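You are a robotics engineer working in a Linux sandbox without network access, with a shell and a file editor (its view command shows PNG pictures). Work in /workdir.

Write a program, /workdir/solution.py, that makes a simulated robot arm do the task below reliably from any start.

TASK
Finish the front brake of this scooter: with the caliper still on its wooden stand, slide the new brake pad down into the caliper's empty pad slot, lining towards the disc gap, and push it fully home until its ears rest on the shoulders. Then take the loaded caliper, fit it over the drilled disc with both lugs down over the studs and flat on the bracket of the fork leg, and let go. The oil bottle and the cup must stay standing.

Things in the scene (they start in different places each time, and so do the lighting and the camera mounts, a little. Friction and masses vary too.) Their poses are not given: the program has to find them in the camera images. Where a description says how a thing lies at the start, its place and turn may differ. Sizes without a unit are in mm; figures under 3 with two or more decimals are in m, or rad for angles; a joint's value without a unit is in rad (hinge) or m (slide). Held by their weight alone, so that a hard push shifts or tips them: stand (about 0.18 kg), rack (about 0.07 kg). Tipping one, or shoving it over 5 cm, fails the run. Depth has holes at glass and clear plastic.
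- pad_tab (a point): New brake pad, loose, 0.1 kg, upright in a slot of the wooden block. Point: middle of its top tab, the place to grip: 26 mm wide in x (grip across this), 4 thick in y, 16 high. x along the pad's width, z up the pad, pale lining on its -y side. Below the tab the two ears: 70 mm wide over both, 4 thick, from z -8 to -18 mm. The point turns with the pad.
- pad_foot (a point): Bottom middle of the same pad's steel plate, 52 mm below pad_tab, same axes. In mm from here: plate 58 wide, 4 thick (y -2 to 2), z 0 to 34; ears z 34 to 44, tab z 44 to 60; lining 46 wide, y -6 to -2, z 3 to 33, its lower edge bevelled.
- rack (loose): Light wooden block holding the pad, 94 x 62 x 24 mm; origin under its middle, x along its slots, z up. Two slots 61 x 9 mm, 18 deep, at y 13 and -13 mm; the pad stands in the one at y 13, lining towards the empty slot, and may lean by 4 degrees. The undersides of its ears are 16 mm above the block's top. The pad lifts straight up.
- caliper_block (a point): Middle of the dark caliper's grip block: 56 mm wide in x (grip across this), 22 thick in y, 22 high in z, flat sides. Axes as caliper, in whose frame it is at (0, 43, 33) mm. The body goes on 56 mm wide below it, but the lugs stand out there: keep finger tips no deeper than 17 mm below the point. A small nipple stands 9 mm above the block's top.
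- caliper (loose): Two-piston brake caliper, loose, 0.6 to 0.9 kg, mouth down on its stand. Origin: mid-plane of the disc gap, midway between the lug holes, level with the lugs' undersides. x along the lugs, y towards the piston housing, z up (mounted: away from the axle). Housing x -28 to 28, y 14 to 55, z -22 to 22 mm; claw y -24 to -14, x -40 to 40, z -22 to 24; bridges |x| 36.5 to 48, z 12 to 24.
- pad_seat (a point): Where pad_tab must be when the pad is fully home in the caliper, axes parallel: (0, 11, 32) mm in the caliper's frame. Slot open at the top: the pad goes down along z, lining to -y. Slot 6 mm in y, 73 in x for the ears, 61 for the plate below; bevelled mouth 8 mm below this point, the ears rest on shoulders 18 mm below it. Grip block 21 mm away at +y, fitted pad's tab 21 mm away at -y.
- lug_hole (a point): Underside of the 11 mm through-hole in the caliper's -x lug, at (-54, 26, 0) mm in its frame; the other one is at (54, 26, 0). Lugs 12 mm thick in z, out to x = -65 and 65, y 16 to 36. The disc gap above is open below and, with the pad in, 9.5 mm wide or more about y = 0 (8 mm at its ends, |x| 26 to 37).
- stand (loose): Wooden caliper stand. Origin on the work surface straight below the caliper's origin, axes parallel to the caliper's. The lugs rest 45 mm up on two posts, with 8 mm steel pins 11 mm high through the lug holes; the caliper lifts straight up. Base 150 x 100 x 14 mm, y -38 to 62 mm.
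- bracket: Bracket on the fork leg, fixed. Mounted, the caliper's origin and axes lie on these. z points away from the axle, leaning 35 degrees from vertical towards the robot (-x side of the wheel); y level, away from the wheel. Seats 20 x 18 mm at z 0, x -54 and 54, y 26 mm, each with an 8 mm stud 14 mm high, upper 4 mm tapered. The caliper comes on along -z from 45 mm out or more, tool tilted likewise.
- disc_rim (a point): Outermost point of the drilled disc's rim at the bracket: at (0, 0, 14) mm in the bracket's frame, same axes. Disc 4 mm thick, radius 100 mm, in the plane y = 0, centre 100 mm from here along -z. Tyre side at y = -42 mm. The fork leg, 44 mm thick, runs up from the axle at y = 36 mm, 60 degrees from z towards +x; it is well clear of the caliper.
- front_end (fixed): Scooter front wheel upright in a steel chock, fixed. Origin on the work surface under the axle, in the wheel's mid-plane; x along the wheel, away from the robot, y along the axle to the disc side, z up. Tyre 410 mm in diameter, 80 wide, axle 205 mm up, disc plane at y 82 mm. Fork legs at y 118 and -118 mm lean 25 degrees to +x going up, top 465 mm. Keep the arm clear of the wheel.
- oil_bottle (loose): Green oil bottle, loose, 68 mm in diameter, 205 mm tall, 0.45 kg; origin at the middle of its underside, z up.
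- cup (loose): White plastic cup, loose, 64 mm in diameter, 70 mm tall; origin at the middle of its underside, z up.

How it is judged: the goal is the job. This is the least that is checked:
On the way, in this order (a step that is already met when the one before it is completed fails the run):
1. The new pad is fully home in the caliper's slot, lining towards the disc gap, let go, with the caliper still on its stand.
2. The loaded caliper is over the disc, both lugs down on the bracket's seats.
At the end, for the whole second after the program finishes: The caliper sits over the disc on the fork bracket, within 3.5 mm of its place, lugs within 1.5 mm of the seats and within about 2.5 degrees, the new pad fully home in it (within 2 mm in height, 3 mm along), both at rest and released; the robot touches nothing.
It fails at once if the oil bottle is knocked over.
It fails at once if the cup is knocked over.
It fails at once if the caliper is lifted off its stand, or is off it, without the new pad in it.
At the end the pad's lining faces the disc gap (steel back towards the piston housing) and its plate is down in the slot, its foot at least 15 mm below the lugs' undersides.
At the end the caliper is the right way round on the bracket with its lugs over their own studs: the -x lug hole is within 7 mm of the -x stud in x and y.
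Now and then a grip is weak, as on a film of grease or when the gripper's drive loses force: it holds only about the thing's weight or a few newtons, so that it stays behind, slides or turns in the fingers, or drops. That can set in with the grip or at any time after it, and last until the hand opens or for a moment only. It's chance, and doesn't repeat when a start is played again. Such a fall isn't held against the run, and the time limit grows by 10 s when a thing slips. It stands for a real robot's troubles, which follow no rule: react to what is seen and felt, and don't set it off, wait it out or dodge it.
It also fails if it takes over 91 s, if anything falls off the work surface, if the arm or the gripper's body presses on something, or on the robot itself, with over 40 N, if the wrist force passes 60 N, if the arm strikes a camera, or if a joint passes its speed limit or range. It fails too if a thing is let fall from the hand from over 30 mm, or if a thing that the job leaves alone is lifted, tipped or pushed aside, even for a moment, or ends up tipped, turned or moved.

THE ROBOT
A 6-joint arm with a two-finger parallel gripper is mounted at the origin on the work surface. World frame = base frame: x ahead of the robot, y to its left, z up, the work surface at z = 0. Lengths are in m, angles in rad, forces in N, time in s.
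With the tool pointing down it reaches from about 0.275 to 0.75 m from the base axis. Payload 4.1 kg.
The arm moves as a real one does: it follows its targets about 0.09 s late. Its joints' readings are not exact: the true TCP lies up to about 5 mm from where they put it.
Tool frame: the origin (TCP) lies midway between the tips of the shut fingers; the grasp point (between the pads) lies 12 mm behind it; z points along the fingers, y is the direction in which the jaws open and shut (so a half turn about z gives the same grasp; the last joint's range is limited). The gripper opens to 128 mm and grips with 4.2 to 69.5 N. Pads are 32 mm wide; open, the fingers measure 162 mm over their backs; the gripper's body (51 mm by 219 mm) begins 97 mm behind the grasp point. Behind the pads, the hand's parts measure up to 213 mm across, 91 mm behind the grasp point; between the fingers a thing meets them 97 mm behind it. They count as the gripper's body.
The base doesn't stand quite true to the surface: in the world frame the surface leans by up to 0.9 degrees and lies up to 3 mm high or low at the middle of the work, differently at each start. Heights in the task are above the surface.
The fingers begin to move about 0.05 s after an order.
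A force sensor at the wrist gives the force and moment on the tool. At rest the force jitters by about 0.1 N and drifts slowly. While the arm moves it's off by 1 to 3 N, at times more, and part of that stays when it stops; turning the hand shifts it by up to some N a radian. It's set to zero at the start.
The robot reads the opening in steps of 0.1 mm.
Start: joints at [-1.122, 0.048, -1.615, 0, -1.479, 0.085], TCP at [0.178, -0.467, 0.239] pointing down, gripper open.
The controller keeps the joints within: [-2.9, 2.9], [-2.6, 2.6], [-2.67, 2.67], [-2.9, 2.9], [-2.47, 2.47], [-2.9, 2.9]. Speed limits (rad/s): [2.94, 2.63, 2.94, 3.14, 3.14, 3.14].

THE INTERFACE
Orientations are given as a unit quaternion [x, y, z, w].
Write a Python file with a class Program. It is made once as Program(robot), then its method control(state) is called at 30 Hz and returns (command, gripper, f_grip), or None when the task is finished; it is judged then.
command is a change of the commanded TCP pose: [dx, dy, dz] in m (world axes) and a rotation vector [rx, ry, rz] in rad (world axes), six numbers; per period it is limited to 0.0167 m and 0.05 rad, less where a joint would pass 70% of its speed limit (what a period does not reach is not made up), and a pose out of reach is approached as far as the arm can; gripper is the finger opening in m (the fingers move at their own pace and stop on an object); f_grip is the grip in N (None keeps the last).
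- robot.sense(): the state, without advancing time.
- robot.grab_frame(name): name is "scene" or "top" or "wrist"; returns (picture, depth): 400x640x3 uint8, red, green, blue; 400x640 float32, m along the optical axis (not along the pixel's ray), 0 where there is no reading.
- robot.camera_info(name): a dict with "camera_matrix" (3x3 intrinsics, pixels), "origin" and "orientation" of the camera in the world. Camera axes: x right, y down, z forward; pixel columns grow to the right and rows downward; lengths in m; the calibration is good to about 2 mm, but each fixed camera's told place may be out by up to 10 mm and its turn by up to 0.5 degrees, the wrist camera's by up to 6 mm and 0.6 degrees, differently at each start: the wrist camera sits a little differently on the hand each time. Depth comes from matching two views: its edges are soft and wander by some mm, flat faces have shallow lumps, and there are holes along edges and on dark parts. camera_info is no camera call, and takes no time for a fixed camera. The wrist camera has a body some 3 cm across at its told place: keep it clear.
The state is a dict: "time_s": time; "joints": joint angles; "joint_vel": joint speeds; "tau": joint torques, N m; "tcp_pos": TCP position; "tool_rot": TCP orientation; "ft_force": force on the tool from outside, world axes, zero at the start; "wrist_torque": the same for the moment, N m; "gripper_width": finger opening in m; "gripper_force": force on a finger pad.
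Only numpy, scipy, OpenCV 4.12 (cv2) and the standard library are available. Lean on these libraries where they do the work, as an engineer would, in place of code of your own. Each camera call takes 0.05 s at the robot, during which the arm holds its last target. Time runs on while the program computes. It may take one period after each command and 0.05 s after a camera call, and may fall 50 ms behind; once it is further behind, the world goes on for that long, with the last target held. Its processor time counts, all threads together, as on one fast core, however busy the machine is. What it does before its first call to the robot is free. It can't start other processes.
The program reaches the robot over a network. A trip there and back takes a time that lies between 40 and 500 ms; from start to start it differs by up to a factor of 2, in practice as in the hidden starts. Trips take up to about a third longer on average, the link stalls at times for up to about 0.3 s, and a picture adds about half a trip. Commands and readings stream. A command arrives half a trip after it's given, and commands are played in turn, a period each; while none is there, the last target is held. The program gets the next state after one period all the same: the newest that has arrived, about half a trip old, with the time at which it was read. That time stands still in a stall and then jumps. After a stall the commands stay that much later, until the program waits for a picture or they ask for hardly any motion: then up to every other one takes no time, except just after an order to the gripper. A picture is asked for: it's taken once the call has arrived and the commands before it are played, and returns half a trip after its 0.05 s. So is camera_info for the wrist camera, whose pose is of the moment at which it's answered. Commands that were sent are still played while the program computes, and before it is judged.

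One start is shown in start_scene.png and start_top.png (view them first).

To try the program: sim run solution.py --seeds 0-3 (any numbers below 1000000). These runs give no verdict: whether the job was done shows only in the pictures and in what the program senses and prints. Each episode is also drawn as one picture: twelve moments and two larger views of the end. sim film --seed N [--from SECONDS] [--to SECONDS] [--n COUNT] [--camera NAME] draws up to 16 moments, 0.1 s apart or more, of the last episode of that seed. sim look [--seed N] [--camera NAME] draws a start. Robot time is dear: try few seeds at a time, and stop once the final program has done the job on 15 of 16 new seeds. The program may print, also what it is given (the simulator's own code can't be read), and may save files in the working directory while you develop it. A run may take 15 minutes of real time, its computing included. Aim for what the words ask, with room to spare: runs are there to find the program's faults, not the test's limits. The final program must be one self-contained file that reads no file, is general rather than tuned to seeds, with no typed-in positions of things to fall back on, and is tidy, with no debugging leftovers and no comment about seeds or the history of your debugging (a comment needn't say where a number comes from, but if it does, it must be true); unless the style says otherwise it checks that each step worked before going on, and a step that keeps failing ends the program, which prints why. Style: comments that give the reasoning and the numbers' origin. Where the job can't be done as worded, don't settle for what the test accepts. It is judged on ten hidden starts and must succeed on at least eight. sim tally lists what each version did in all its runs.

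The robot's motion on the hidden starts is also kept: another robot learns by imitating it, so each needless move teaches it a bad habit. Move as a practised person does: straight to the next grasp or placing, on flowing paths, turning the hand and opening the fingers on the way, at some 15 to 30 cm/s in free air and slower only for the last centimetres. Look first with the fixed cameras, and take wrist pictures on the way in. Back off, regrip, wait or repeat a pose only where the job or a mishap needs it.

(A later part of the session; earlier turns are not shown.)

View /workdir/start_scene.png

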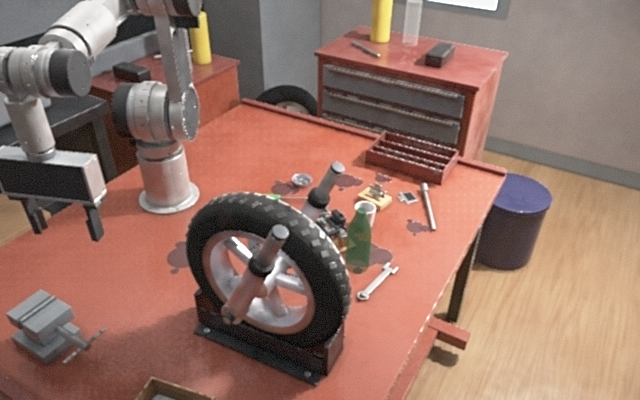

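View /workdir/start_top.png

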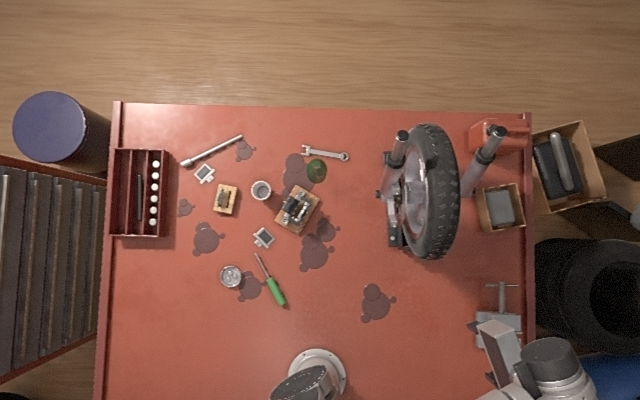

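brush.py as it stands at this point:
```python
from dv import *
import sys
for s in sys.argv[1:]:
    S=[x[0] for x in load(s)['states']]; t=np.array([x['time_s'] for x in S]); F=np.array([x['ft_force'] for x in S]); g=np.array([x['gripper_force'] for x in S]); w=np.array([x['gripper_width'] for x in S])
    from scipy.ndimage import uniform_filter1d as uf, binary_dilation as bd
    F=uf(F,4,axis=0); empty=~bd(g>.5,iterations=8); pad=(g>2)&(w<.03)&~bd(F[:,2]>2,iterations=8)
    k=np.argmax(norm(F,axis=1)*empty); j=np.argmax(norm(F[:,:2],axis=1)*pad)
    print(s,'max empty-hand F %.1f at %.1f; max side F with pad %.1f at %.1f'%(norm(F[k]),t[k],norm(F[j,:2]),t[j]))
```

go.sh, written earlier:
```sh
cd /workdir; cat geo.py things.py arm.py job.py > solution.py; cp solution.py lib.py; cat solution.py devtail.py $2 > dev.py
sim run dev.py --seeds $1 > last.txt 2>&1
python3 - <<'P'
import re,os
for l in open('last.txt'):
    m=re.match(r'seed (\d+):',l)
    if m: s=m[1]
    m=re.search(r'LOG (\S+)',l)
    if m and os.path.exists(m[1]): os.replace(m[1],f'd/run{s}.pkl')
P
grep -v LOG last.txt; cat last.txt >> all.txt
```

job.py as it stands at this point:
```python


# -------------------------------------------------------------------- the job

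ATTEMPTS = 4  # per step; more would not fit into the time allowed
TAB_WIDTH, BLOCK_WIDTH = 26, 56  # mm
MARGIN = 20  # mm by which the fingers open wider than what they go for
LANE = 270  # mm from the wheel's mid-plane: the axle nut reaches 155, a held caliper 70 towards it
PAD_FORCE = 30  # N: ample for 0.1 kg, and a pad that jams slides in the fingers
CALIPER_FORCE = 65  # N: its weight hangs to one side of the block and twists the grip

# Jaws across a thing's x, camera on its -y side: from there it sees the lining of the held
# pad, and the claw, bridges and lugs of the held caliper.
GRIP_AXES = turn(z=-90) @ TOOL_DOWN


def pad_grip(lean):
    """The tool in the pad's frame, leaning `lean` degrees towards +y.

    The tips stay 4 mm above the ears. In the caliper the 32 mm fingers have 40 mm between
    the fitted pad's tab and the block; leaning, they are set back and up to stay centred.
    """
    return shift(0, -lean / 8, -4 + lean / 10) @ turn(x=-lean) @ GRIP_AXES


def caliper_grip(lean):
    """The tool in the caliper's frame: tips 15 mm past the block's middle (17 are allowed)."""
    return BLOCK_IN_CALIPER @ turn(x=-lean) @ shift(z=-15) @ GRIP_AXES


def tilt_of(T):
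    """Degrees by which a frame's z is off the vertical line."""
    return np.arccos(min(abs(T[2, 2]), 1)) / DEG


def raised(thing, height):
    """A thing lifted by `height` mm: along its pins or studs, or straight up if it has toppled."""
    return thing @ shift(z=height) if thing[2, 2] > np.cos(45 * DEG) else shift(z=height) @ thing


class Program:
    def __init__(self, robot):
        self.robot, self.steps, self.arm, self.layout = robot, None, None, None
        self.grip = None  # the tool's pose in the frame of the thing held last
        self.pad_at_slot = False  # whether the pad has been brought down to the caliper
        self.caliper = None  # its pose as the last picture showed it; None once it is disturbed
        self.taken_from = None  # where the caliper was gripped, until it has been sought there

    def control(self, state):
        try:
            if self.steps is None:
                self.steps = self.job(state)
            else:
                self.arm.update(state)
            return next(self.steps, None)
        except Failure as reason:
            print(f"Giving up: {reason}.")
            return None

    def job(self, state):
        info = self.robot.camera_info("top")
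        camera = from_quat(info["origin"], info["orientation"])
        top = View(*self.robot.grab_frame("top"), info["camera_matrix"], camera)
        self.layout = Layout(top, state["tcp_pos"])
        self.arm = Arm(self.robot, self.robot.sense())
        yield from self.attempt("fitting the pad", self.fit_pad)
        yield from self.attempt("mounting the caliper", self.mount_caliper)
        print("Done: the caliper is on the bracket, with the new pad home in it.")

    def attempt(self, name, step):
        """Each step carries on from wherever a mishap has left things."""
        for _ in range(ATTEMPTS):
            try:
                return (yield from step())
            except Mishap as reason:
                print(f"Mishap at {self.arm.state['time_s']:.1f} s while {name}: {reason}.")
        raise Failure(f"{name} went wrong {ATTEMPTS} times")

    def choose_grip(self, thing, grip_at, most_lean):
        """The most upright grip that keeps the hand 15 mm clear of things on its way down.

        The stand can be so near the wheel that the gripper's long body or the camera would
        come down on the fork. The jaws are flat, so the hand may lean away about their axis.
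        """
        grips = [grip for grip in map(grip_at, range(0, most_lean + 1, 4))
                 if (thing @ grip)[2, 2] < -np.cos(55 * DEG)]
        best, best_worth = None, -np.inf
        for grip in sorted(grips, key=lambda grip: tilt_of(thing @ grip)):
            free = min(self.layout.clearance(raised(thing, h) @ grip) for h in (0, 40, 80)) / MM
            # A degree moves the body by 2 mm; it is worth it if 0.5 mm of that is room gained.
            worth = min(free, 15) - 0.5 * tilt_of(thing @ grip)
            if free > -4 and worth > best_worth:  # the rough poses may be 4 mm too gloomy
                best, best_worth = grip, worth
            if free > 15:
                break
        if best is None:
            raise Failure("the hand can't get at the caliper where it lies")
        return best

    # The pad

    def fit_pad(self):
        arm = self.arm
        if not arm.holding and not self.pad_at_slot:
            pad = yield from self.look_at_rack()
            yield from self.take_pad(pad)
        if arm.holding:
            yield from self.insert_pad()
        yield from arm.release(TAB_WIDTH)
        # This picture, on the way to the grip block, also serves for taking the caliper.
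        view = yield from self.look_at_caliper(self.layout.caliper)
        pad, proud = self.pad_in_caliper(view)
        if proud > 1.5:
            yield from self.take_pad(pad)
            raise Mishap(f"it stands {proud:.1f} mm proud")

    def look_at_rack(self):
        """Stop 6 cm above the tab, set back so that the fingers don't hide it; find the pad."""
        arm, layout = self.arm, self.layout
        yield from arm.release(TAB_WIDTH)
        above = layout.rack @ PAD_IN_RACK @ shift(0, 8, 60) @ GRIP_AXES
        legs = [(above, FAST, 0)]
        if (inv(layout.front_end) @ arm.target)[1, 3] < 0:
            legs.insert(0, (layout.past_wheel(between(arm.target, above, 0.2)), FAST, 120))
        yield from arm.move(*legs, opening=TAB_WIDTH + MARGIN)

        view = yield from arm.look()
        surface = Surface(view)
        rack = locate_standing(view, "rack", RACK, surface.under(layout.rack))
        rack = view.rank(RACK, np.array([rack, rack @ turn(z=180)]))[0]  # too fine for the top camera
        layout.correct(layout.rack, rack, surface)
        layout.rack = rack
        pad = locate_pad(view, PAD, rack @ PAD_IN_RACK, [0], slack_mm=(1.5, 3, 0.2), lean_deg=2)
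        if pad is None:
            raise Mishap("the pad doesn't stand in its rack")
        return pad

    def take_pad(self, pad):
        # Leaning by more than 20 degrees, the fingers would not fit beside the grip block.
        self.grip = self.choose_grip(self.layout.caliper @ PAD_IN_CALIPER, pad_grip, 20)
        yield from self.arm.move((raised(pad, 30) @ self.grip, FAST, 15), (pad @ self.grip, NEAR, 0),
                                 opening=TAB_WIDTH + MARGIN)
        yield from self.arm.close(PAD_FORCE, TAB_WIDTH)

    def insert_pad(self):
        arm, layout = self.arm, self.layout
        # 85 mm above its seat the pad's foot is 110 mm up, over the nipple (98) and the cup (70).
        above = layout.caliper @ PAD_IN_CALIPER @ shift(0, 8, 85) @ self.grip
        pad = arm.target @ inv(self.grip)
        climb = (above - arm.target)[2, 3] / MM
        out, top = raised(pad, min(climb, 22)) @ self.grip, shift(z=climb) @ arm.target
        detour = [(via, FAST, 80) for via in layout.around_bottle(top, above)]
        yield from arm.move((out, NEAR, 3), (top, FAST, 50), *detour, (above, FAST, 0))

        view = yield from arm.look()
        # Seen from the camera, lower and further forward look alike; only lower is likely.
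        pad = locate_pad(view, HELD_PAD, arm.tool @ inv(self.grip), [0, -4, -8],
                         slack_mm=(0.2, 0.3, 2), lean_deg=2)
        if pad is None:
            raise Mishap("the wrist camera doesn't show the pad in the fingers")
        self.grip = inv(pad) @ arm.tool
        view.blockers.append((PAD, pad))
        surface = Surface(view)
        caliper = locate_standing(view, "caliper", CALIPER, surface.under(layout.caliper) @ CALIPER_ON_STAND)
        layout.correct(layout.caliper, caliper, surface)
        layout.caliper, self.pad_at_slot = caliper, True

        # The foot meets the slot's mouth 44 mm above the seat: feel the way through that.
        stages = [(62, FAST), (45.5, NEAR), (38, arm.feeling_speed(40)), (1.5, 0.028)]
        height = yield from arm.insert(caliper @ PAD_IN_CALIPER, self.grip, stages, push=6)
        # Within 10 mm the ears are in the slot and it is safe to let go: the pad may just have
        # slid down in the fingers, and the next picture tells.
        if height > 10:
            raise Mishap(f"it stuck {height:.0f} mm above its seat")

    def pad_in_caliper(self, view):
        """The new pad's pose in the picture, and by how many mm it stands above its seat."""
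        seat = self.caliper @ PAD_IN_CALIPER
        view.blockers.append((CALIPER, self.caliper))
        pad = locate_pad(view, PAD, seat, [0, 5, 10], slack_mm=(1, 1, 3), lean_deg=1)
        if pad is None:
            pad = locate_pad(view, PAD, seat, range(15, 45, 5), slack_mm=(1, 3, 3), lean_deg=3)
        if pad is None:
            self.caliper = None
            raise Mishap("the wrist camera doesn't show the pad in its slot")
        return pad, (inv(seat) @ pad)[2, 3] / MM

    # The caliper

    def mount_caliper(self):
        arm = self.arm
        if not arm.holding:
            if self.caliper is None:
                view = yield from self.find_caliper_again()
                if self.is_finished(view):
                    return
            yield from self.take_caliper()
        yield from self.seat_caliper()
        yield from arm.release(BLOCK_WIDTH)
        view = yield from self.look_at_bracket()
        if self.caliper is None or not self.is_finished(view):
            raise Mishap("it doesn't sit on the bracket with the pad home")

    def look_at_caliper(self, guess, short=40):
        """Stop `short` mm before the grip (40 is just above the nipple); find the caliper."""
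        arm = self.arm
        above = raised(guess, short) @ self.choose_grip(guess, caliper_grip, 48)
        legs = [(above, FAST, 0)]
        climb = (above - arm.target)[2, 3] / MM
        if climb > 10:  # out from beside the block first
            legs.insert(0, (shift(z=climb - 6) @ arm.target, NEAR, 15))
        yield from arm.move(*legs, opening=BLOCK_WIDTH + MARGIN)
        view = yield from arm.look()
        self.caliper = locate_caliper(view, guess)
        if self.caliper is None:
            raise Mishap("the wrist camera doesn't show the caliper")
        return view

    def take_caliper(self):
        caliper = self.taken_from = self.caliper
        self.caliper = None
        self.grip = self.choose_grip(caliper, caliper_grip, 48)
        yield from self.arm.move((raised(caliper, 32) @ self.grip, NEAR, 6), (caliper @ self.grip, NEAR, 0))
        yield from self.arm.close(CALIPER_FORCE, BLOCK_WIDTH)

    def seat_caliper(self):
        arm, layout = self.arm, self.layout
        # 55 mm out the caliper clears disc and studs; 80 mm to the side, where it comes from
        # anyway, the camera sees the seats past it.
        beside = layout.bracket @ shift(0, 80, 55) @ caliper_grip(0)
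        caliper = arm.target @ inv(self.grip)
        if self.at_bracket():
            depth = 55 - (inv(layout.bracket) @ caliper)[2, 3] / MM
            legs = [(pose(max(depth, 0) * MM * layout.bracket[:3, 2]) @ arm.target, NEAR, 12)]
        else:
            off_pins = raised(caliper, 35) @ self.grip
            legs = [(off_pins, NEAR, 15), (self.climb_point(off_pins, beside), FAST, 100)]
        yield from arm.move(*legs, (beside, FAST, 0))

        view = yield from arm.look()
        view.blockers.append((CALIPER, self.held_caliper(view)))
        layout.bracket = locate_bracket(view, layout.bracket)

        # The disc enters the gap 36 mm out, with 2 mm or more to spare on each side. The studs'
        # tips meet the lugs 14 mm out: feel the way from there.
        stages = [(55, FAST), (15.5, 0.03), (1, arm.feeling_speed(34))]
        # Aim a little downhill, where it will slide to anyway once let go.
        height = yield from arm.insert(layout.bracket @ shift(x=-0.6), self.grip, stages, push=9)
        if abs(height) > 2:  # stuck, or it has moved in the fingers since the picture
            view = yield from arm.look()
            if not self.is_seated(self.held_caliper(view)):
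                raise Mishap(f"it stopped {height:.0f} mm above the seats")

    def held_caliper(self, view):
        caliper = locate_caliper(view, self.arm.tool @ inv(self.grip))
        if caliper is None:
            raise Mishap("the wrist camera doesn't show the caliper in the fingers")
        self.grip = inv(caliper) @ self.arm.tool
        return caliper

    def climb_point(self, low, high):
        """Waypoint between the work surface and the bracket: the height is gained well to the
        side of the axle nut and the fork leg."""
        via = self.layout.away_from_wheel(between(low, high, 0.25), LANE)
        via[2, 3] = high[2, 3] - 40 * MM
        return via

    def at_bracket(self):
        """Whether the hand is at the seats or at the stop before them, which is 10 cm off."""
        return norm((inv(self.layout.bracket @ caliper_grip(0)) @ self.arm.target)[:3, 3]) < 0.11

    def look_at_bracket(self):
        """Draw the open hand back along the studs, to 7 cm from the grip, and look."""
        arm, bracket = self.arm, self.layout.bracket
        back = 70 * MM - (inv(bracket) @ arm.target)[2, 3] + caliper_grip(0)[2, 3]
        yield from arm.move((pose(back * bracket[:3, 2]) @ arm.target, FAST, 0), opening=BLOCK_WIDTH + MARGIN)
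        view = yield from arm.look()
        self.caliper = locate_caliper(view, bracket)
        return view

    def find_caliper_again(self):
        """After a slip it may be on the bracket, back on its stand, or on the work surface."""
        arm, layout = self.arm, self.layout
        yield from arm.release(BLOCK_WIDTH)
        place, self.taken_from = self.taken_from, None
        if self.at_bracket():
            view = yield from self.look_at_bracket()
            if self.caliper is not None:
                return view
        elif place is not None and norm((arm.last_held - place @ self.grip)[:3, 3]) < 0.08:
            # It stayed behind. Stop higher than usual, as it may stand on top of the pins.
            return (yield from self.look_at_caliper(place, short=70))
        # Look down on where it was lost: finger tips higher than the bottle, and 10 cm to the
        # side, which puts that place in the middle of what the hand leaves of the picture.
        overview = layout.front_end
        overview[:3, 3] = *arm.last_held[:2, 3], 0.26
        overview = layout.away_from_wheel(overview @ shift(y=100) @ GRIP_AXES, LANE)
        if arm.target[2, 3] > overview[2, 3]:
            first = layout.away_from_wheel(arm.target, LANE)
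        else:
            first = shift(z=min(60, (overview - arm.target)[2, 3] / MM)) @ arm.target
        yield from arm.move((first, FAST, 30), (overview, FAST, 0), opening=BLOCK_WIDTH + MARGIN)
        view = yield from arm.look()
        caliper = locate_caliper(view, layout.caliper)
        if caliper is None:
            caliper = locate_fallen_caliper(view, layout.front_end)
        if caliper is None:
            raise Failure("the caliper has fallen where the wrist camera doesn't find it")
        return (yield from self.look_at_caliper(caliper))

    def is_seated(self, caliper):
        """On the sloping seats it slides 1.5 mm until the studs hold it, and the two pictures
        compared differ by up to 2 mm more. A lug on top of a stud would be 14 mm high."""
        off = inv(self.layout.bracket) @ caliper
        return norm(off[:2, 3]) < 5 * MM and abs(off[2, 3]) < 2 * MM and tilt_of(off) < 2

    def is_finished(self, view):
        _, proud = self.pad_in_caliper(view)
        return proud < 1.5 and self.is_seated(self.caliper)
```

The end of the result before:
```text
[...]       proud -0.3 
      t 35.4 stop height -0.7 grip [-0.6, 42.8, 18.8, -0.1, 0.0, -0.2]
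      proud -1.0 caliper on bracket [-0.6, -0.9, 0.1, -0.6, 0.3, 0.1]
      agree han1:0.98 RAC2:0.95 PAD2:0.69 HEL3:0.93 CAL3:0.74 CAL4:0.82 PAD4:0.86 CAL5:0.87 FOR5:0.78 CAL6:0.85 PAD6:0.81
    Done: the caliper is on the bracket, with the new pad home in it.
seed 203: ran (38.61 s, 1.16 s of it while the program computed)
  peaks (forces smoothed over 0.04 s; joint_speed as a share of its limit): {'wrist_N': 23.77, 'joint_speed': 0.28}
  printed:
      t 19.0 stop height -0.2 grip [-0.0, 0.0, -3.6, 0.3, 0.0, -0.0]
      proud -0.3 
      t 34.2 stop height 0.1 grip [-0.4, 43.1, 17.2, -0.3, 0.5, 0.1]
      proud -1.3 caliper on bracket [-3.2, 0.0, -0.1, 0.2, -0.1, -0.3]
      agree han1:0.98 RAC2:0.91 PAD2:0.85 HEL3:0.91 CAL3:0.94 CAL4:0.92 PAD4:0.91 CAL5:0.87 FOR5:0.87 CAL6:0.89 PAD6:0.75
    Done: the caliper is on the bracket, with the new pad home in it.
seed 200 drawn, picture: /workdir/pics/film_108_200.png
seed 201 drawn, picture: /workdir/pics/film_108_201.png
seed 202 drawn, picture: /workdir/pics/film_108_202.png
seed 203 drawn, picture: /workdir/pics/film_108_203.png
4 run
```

```bash
cd /workdir && cat t11.py; python3 t11.py 200 201 202 203; python3 brush.py 200 201 202 203; grep -h "on bracket" all.txt | tail -40
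```

View /workdir/pics/film_108_200.png

```text
from dv import *
import sys
for s in sys.argv[1:]:
    L=load(s); i,_,B,_=[f for f in L['fits'] if f[1]=='FORK'][0]; st0=L['views'][i][1]; C=[f for f in L['fits'] if f[1]=='CALIPER' and f[0]==i][-1][2]
    g=inv(from_quat(st0['tcp_pos'],st0['tool_rot']))@C; F=[]
    for st,_,_ in L['states']:
        if st['time_s']>st0['time_s'] and st['gripper_force']>10:
            T=inv(B)@from_quat(st['tcp_pos'],st['tool_rot'])@g
            if 1.2<T[2,3]*1e3<3: F.append(np.r_[(st['ft_force']-st0['ft_force'])@B[:3,:3],T[:2,3]*1e3])
    print(s,np.mean(F,0))
200 [-0.39 -0.03  0.28 -0.01 -0.19]
201 [-0.05 -0.01  0.11 -0.57 -0.11]
202 [ 3.21 -1.75  0.81 -0.37 -0.23]
203 [-0.08 -0.07  0.21 -0.68 -0.25]
200 max empty-hand F 1.8 at 2.9; max side F with pad 1.2 at 10.4
201 max empty-hand F 1.9 at 3.4; max side F with pad 1.3 at 10.2
202 max empty-hand F 1.7 at 8.8; max side F with pad 1.1 at 12.6
203 max empty-hand F 2.8 at 4.0; max side F with pad 2.2 at 11.5
      proud -1.6 caliper on bracket [-2.1, -0.3, 0.3, -0.0, 0.1, -0.4]
      proud -0.6 caliper on bracket [-2.4, -1.9, -0.6, -0.1, 0.1, 0.4]
      proud -0.8 caliper on bracket [-1.6, -0.3, 0.2, -0.2, 0.4, -0.3]
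      proud -0.9 caliper on bracket [-3.1, -0.4, -0.0, 0.0, 0.3, -0.5]
      proud -1.2 caliper on bracket [-1.8, -0.8, 0.1, -0.3, 0.5, -0.6]
      proud -0.5 caliper on bracket [-0.8, -0.9, 0.5, -0.7, 0.4, -0.2]
      proud -0.6 caliper on bracket [-1.5, 0.9, 0.4, -0.1, 0.6, -0.5]
      proud -0.1 caliper on bracket [-3.3, -0.0, -0.0, 0.0, 0.3, -0.4]
      proud -1.7 caliper on bracket [-2.7, -0.3, 0.3, 0.0, 0.0, -0.0]
      proud -0.7 caliper on bracket [-2.9, -0.5, -0.1, 0.5, -0.0, -0.5]
      proud -0.3 caliper on bracket [-3.5, 0.0, 0.1, -0.1, 0.1, -0.3]
      proud -1.8 caliper on bracket [-1.4, 0.1, 0.1, -0.2, 0.1, -0.3]
      proud -0.8 caliper on bracket [-2.9, -0.1, 0.2, -0.4, -0.1, -0.3]
      proud -0.7 caliper on bracket [-2.8, -0.5, -0.2, -0.2, -0.0, -0.2]
      proud -0.9 caliper on bracket [-2.4, -0.7, 0.1, -0.5, 0.2, -0.2]
      proud -0.8 caliper on bracket [-2.3, -0.4, 0.4, -0.6, 0.5, -0.3]
      proud -0.9 caliper on bracket [-2.5, -0.0, 0.1, -0.4, -0.2, -0.1]
      proud -0.8 caliper on bracket [-4.0, -0.0, 0.3, -0.3, 0.2, -0.4]
      proud -1.7 caliper on bracket [-1.4, -1.0, 0.2, -0.7, 0.3, 0.1]
      proud -1.0 caliper on bracket [-0.6, -0.9, 0.1, -0.6, 0.3, 0.1]
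      proud -1.3 caliper on bracket [-3.2, 0.0, -0.1, 0.2, -0.1, -0.3]
```

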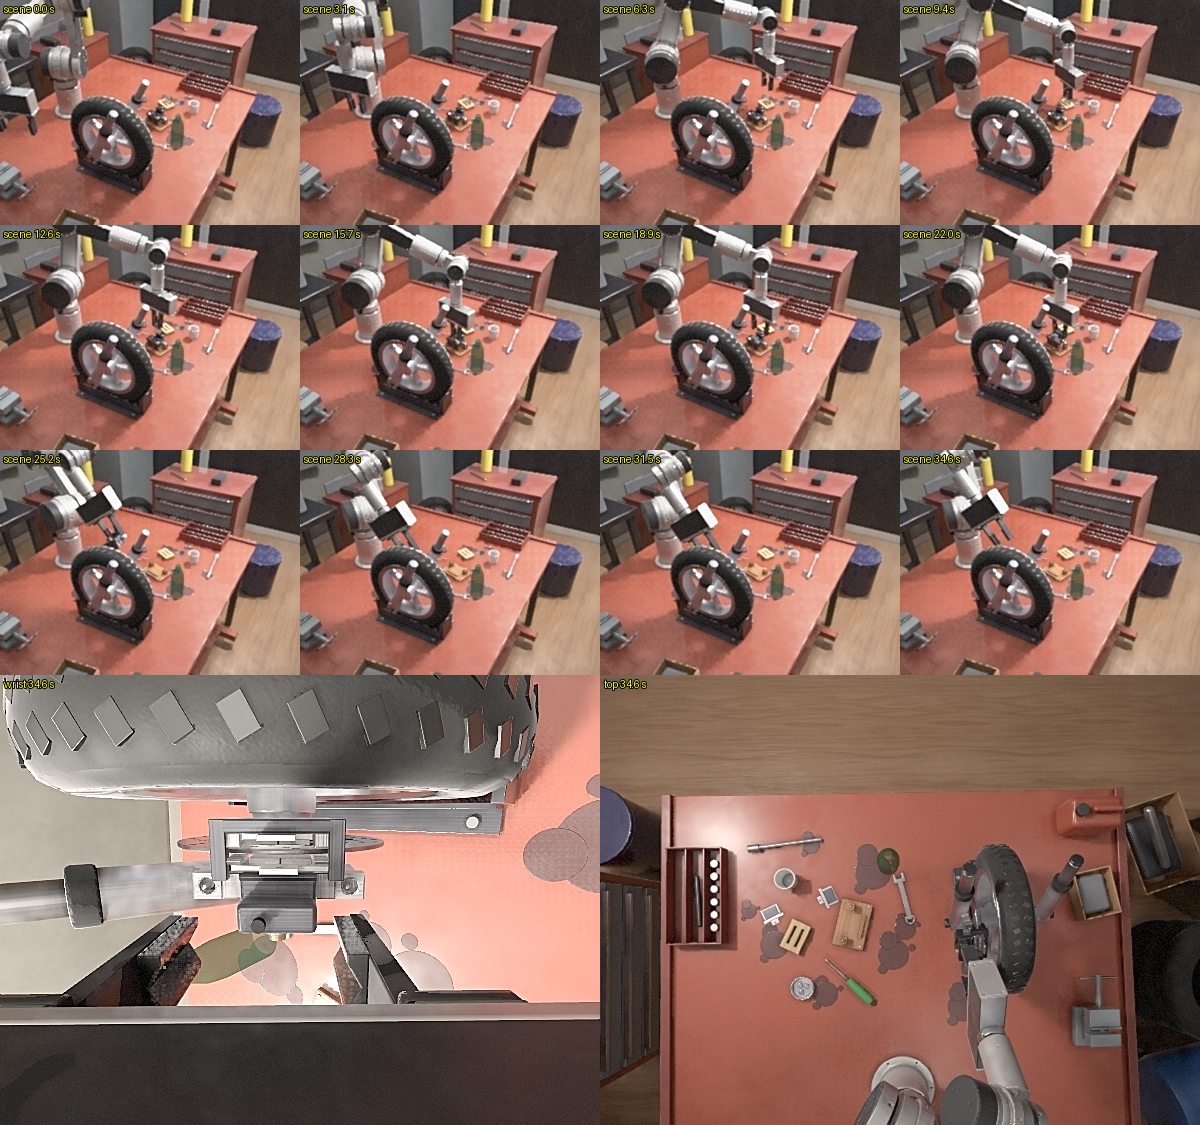

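```bash
cd /workdir && sed -i 's/compared differ by up to 2 mm more/compared differ by up to 3 mm more/' job.py && sh go.sh 204-209; python3 brush.py 204 205 206 207 208 209
```

```text
seed 204: ran (39.73 s, 1.21 s of it while the program computed)
  peaks (forces smoothed over 0.04 s; joint_speed as a share of its limit): {'wrist_N': 24.47, 'joint_speed': 0.37}
  printed:
      t 20.0 stop height -1.0 grip [-0.0, 0.0, -3.4, -0.3, 0.0, 0.1]
      proud -0.3 
      t 35.2 stop height 0.5 grip [-0.3, 42.8, 18.3, -0.0, -0.5, -0.0]
      proud -0.1 caliper on bracket [-2.4, -0.7, 0.5, -0.7, 0.3, -0.5]
      agree han1:0.95 RAC2:0.96 PAD2:0.92 HEL3:1.00 CAL3:0.97 CAL4:0.90 PAD4:0.86 CAL5:0.84 FOR5:0.84 CAL6:0.91 PAD6:0.84
    Done: the caliper is on the bracket, with the new pad home in it.
seed 205: ran (36.3 s, 1.19 s of it while the program computed)
  peaks (forces smoothed over 0.04 s; joint_speed as a share of its limit): {'wrist_N': 24.28, 'joint_speed': 0.42}
  printed:
      t 17.6 stop height -1.2 grip [0.0, 0.1, -3.5, 0.6, -0.0, -0.1]
      proud -0.2 
      t 32.0 stop height -0.1 grip [-0.5, 43.0, 17.8, 0.0, -0.0, 0.0]
      proud -1.4 caliper on bracket [-1.5, -0.7, 0.2, -0.3, 0.3, 0.1]
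      agree han1:0.99 RAC2:0.95 PAD2:0.78 HEL3:0.93 CAL3:0.92 CAL4:0.86 PAD4:0.77 CAL5:0.85 FOR5:0.82 CAL6:0.85 PAD6:0.68
    Done: the caliper is on the bracket, with the new pad home in it.
seed 206: ran (33.52 s, 1.12 s of it while the program computed)
  peaks (forces smoothed over 0.04 s; joint_speed as a share of its limit): {'wrist_N': 30.6, 'joint_speed': 0.26}
  printed:
      t 16.6 stop height -0.8 grip [-0.0, 0.0, -3.6, 0.2, 0.0, -0.0]
      proud -1.1 
      t 29.5 stop height 0.3 grip [-0.3, 42.9, 18.4, -0.3, -0.2, -0.0]
      proud -0.8 caliper on bracket [-2.7, -0.6, 0.4, -0.1, 0.3, -0.3]
      agree han1:0.97 RAC2:0.95 PAD2:0.83 HEL3:1.00 CAL3:0.89 CAL4:0.89 PAD4:0.89 CAL5:0.87 FOR5:0.84 CAL6:0.89 PAD6:0.78
    Done: the caliper is on the bracket, with the new pad home in it.
seed 207: ran (32.93 s, 1.18 s of it while the program computed)
  peaks (forces smoothed over 0.04 s; joint_speed as a share of its limit): {'wrist_N': 22.89, 'joint_speed': 0.39}
  printed:
      t 16.0 stop height 0.5 grip [-0.0, -0.0, -4.9, 0.4, 0.0, -0.0]
      proud -0.1 
      t 28.9 stop height 0.0 grip [0.1, 43.1, 18.1, -0.4, 0.1, 0.2]
      proud -1.1 caliper on bracket [-2.7, -0.2, 0.2, -0.2, 0.3, -0.2]
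      agree han1:0.96 RAC2:0.97 PAD2:0.84 HEL3:0.89 CAL3:0.90 CAL4:0.88 PAD4:0.85 CAL5:0.89 FOR5:0.87 CAL6:0.95 PAD6:0.81
    Done: the caliper is on the bracket, with the new pad home in it.
seed 208: ran (37.98 s, 1.2 s of it while the program computed)
  peaks (forces smoothed over 0.04 s; joint_speed as a share of its limit): {'wrist_N': 27.3, 'joint_speed': 0.35}
  printed:
      t 19.7 stop height -3.8 grip [-0.0, -0.0, -3.4, -0.4, 0.0, 0.1]
      proud -0.3 
      t 33.7 stop height 0.3 grip [-0.3, 43.1, 18.2, 0.1, -0.6, 0.0]
      proud -0.5 caliper on bracket [-2.4, -0.6, 0.1, -0.3, -0.1, -0.5]
      agree han1:0.97 RAC2:0.97 PAD2:0.80 HEL3:0.93 CAL3:0.75 CAL4:0.95 PAD4:0.85 CAL5:0.82 FOR5:0.84 CAL6:0.88 PAD6:0.74
    Done: the caliper is on the bracket, with the new pad home in it.
seed 209: ran (34.41 s, 1.2 s of it while the program computed)
  peaks (forces smoothed over 0.04 s; joint_speed as a share of its limit): {'wrist_N': 28.01, 'joint_speed': 0.36}
  printed:
      t 17.0 stop height -0.3 grip [0.0, 0.1, -4.0, 0.7, 0.0, -0.1]
      proud -0.3 
      t 30.4 stop height -0.1 grip [-0.3, 43.0, 18.2, -0.1, 0.1, 0.1]
      proud -0.7 caliper on bracket [-2.8, -0.3, -0.1, 0.1, -0.1, -0.4]
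      agree han1:0.94 RAC2:0.98 PAD2:0.87 HEL3:0.94 CAL3:0.97 CAL4:0.95 PAD4:0.95 CAL5:0.89 FOR5:0.91 CAL6:0.87 PAD6:0.87
    Done: the caliper is on the bracket, with the new pad home in it.
seed 204 drawn, picture: /workdir/pics/film_114_204.png
seed 205 drawn, picture: /workdir/pics/film_114_205.png
seed 206 drawn, picture: /workdir/pics/film_114_206.png
seed 207 drawn, picture: /workdir/pics/film_114_207.png
seed 208 drawn, picture: /workdir/pics/film_114_208.png
seed 209 drawn, picture: /workdir/pics/film_114_209.png
6 run
204 max empty-hand F 1.7 at 3.5; max side F with pad 1.2 at 12.0
205 max empty-hand F 1.5 at 2.9; max side F with pad 0.9 at 9.8
206 max empty-hand F 1.7 at 4.6; max side F with pad 1.6 at 9.9
207 max empty-hand F 1.5 at 2.4; max side F with pad 1.7 at 10.0
208 max empty-hand F 2.0 at 2.7; max side F with pad 3.0 at 10.9
209 max empty-hand F 2.3 at 3.3; max side F with pad 1.1 at 10.2
```

```bash
cd /workdir && sim run solution.py --seeds 210-215
```

```text
seed 210: ran (39.4 s, 1.2 s of it while the program computed)
  peaks (forces smoothed over 0.04 s; joint_speed as a share of its limit): {'wrist_N': 24.55, 'joint_speed': 0.29}
  printed:
    Mishap at 8.8 s while fitting the pad: the grip lost its force.
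    Done: the caliper is on the bracket, with the new pad home in it.
seed 211: ran (36.54 s, 1.12 s of it while the program computed)
  peaks (forces smoothed over 0.04 s; joint_speed as a share of its limit): {'wrist_N': 27.7, 'joint_speed': 0.5}
  printed:
    Done: the caliper is on the bracket, with the new pad home in it.
seed 212: ran (33.98 s, 1.17 s of it while the program computed)
  peaks (forces smoothed over 0.04 s; joint_speed as a share of its limit): {'wrist_N': 23.19, 'joint_speed': 0.33}
  printed:
    Done: the caliper is on the bracket, with the new pad home in it.
seed 213: ran (34.22 s, 1.13 s of it while the program computed)
  peaks (forces smoothed over 0.04 s; joint_speed as a share of its limit): {'wrist_N': 22.65, 'joint_speed': 0.3}
  printed:
    Done: the caliper is on the bracket, with the new pad home in it.
seed 214: ran (39.0 s, 1.19 s of it while the program computed)
  peaks (forces smoothed over 0.04 s; joint_speed as a share of its limit): {'wrist_N': 26.2, 'joint_speed': 0.32}
  printed:
    Done: the caliper is on the bracket, with the new pad home in it.
seed 215: ran (36.25 s, 1.19 s of it while the program computed)
  peaks (forces smoothed over 0.04 s; joint_speed as a share of its limit): {'wrist_N': 18.16, 'joint_speed': 0.36}
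  printed:
    Done: the caliper is on the bracket, with the new pad home in it.
seed 210 drawn, picture: /workdir/pics/film_120_210.png
seed 211 drawn, picture: /workdir/pics/film_120_211.png
seed 212 drawn, picture: /workdir/pics/film_120_212.png
seed 213 drawn, picture: /workdir/pics/film_120_213.png
seed 214 drawn, picture: /workdir/pics/film_120_214.png
seed 215 drawn, picture: /workdir/pics/film_120_215.png
6 run
```

```bash
cd /workdir && python3 - <<'P'
import cv2,glob,numpy as np
W=[];T=[]
for s in range(200,216):
    im=cv2.imread(sorted(glob.glob(f'pics/film_*_{s}.png'))[-1])
    w=cv2.resize(im[780:960,160:420],None,fx=1.6,fy=1.6,interpolation=cv2.INTER_CUBIC); cv2.putText(w,str(s),(5,20),0,.7,(0,255,255),2); W.append(w)
    t=np.hstack([im[0:225,0:300],im[450:675,900:1200]]).copy(); cv2.putText(t,str(s),(5,215),0,.7,(0,255,255),2); T.append(t)
cv2.imwrite('a.png',np.vstack([np.hstack(W[i:i+4]) for i in range(0,16,4)]))
T+= [T[0]*0]*2
cv2.imwrite('b.png',np.vstack([np.hstack(T[i:i+3]) for i in range(0,18,3)]))
P
sim tally | tail -15; cat geo.py things.py arm.py job.py | cmp - solution.py; grep -niE "seed|debug|open\(|pickle|TODO" solution.py; python3 -m pyflakes solution.py 2>&1 | head; wc -l solution.py
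```

View /workdir/a.png

View /workdir/b.png

```text
versions 1-9: 31 runs
version 10, dev.py: 1 runs, on seeds 19; peak wrist force 24 N, highest fall 10 mm, largest shift of a thing to be left alone 1 mm
version 11, dev.py: 1 runs, on seeds 20; peak wrist force 36 N, highest fall 1 mm, largest shift of a thing to be left alone 1 mm
version 12, dev.py: 1 runs, on seeds 21; peak wrist force 38 N, highest fall 0 mm, largest shift of a thing to be left alone 2 mm
version 13, dev.py: 1 runs, on seeds 22; peak wrist force 0 N, highest fall 0 mm, largest shift of a thing to be left alone 0 mm
version 14, probe.py: 60 runs, on seeds 100-159; peak wrist force 0 N, highest fall 0 mm, largest shift of a thing to be left alone 0 mm
version 15, dev.py: 6 runs, on seeds 106,122,124,127,149,151; peak wrist force 31 N, highest fall 0 mm, largest shift of a thing to be left alone 1 mm
version 16, dev.py: 1 runs, on seeds 22; peak wrist force 61 N, highest fall 12 mm, largest shift of a thing to be left alone 1 mm
version 17, dev.py: 1 runs, on seeds 122; peak wrist force 24 N, highest fall 0 mm, largest shift of a thing to be left alone 1 mm
version 18, dev.py: 1 runs, on seeds 22; peak wrist force 13 N, highest fall 24 mm, largest shift of a thing to be left alone 1 mm
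version 19, dev.py: 4 runs, on seeds 200-203; peak wrist force 30 N, highest fall 0 mm, largest shift of a thing to be left alone 2 mm
version 20, dev.py: 6 runs, on seeds 204-209; peak wrist force 31 N, highest fall 0 mm, largest shift of a thing to be left alone 2 mm
version 21, solution.py as it stands: 6 runs, on seeds 210-215; peak wrist force 28 N, highest fall 0 mm, largest shift of a thing to be left alone 1 mm
1306 solution.py
```

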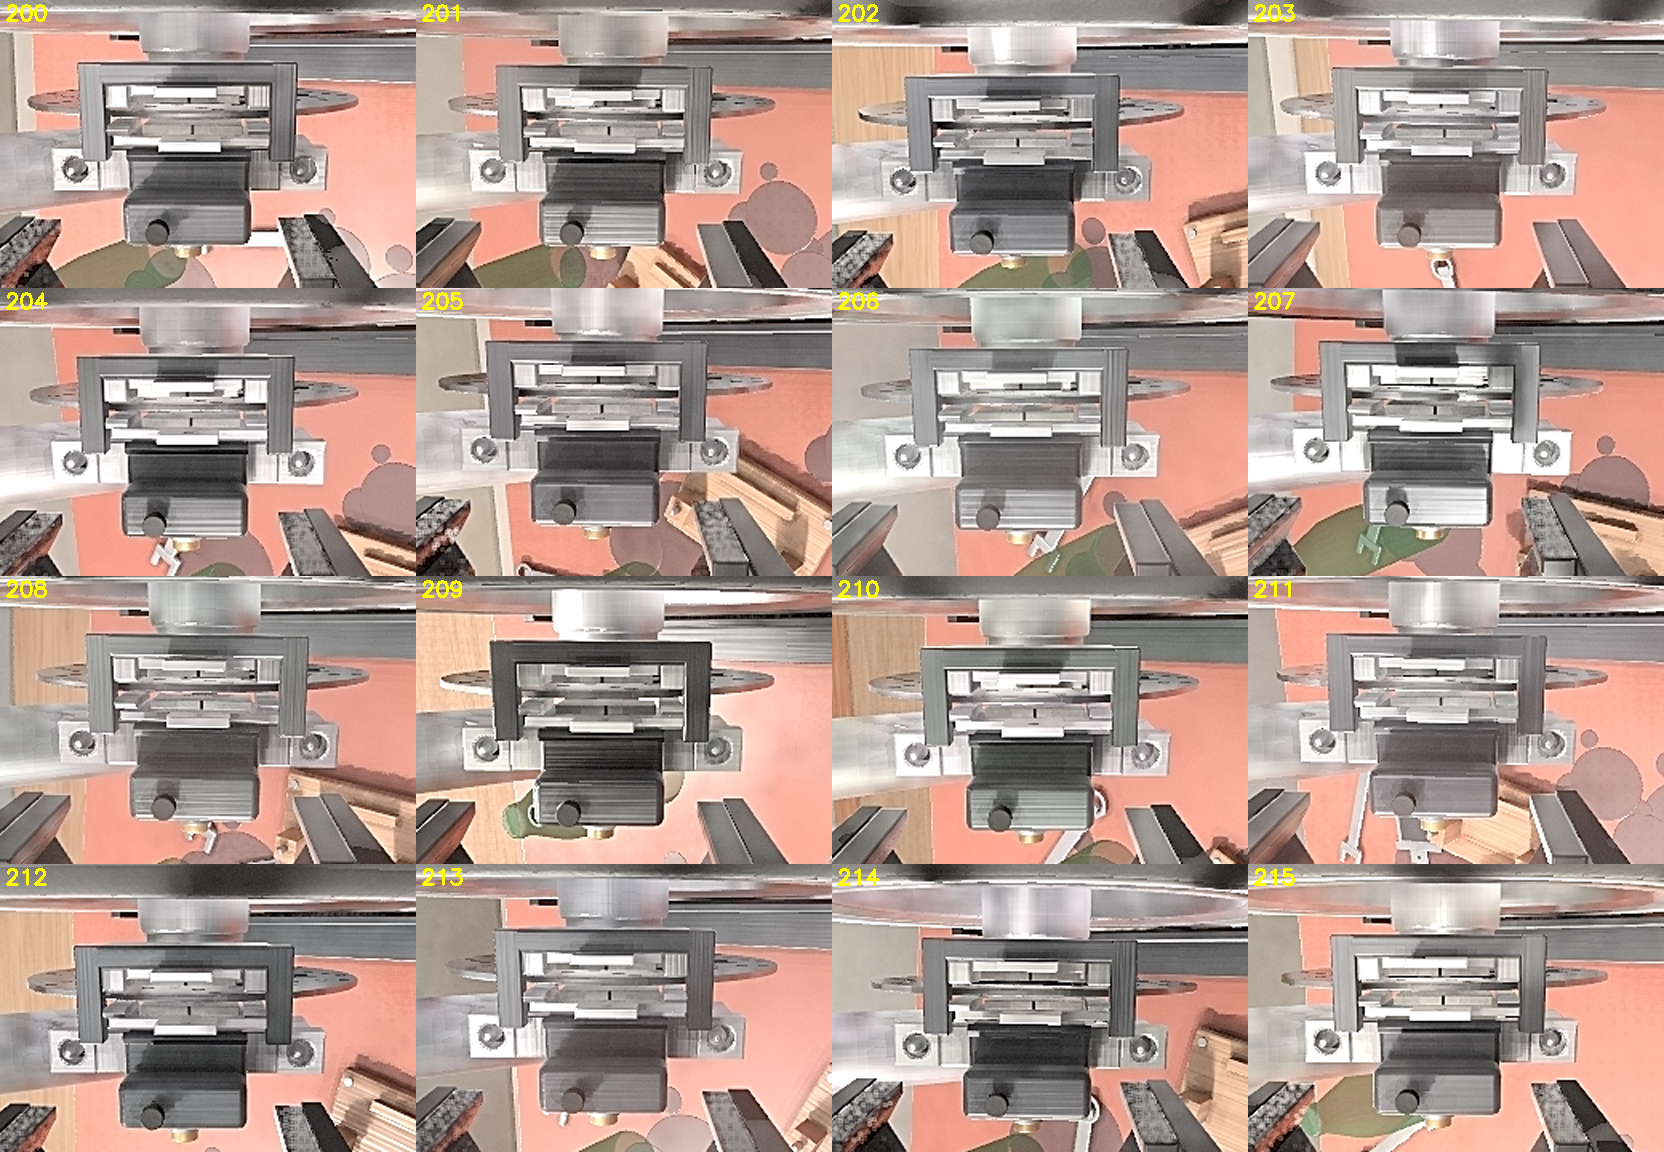

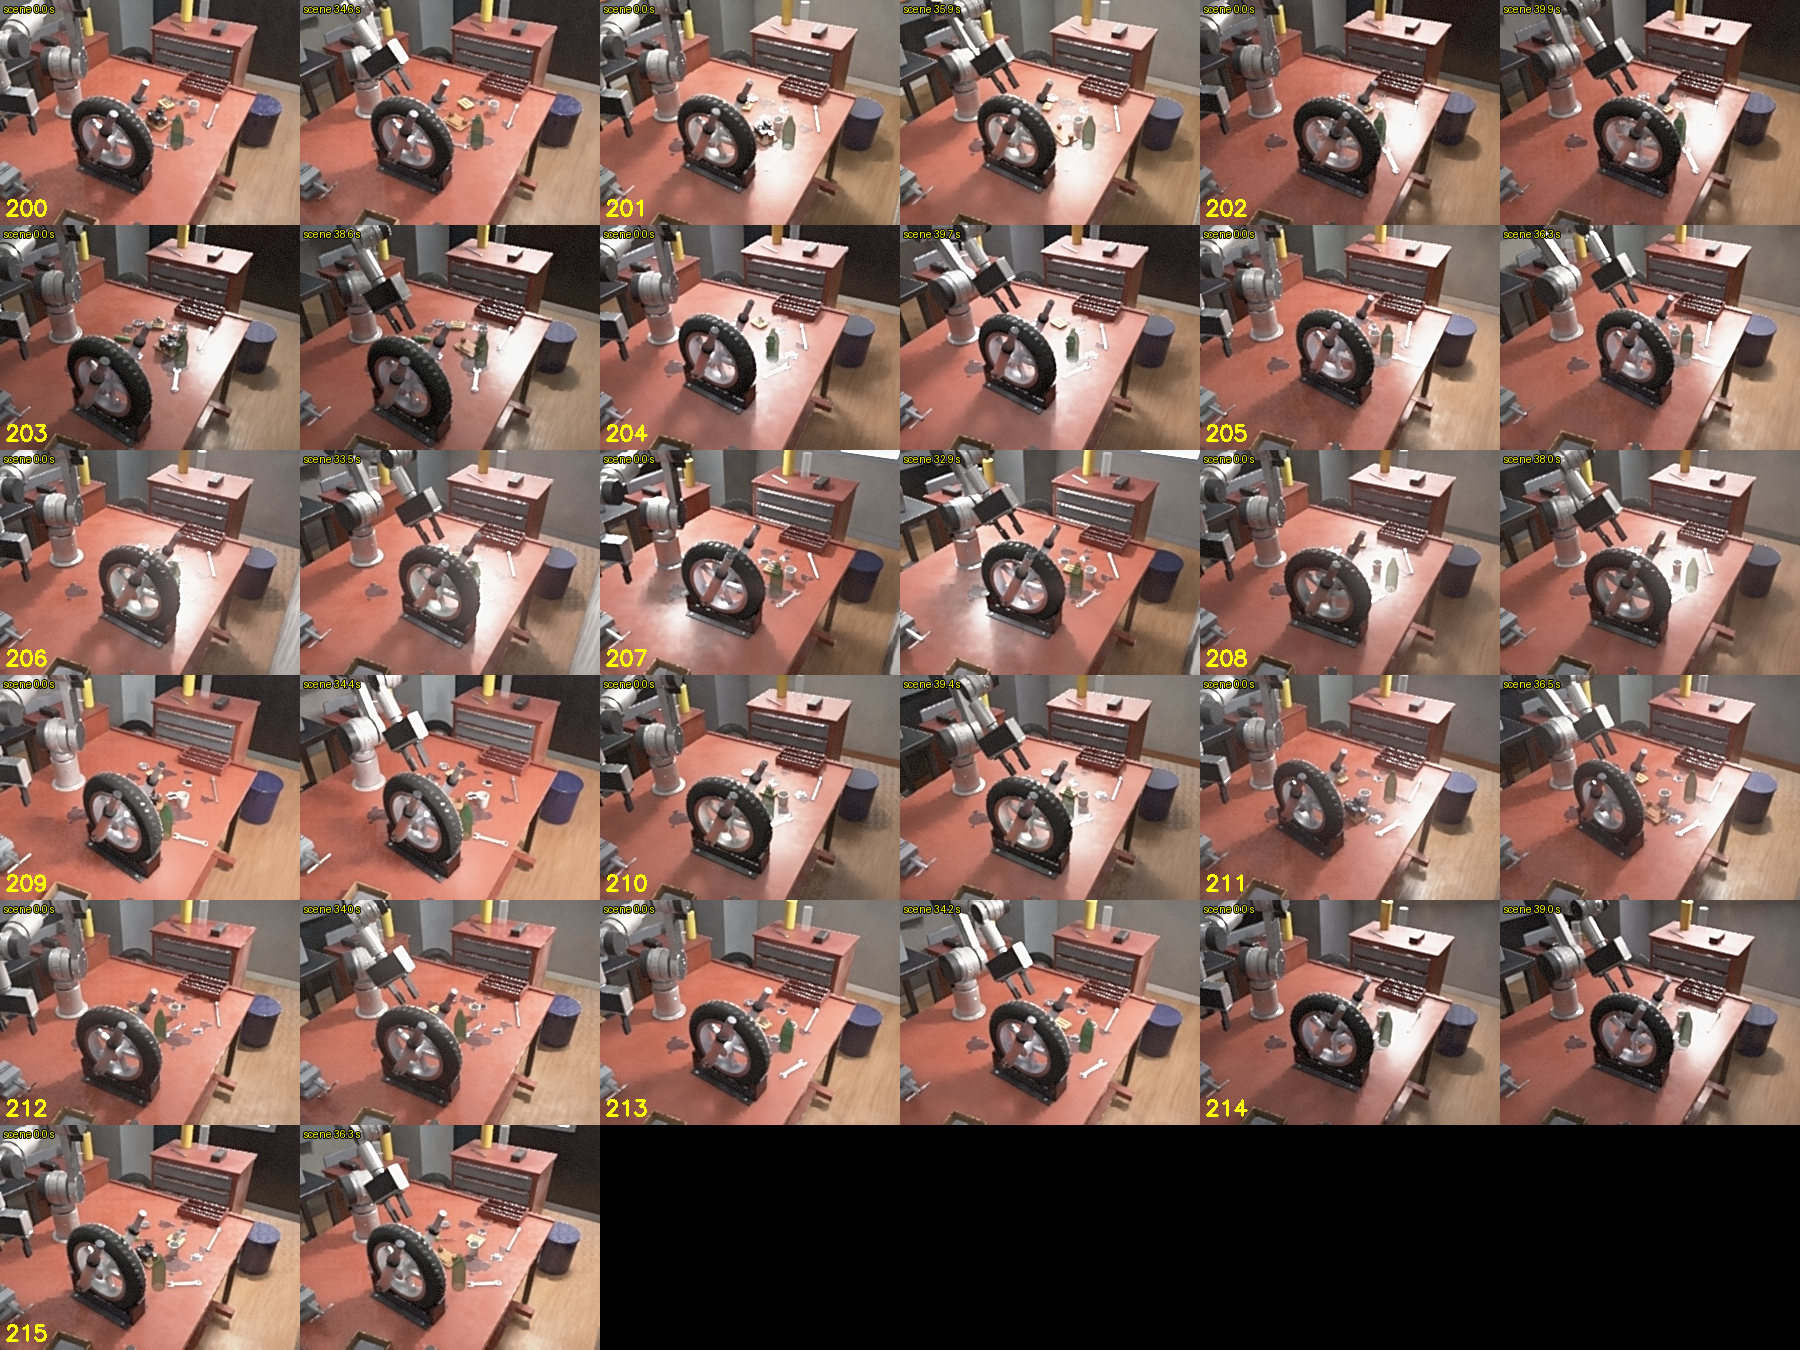

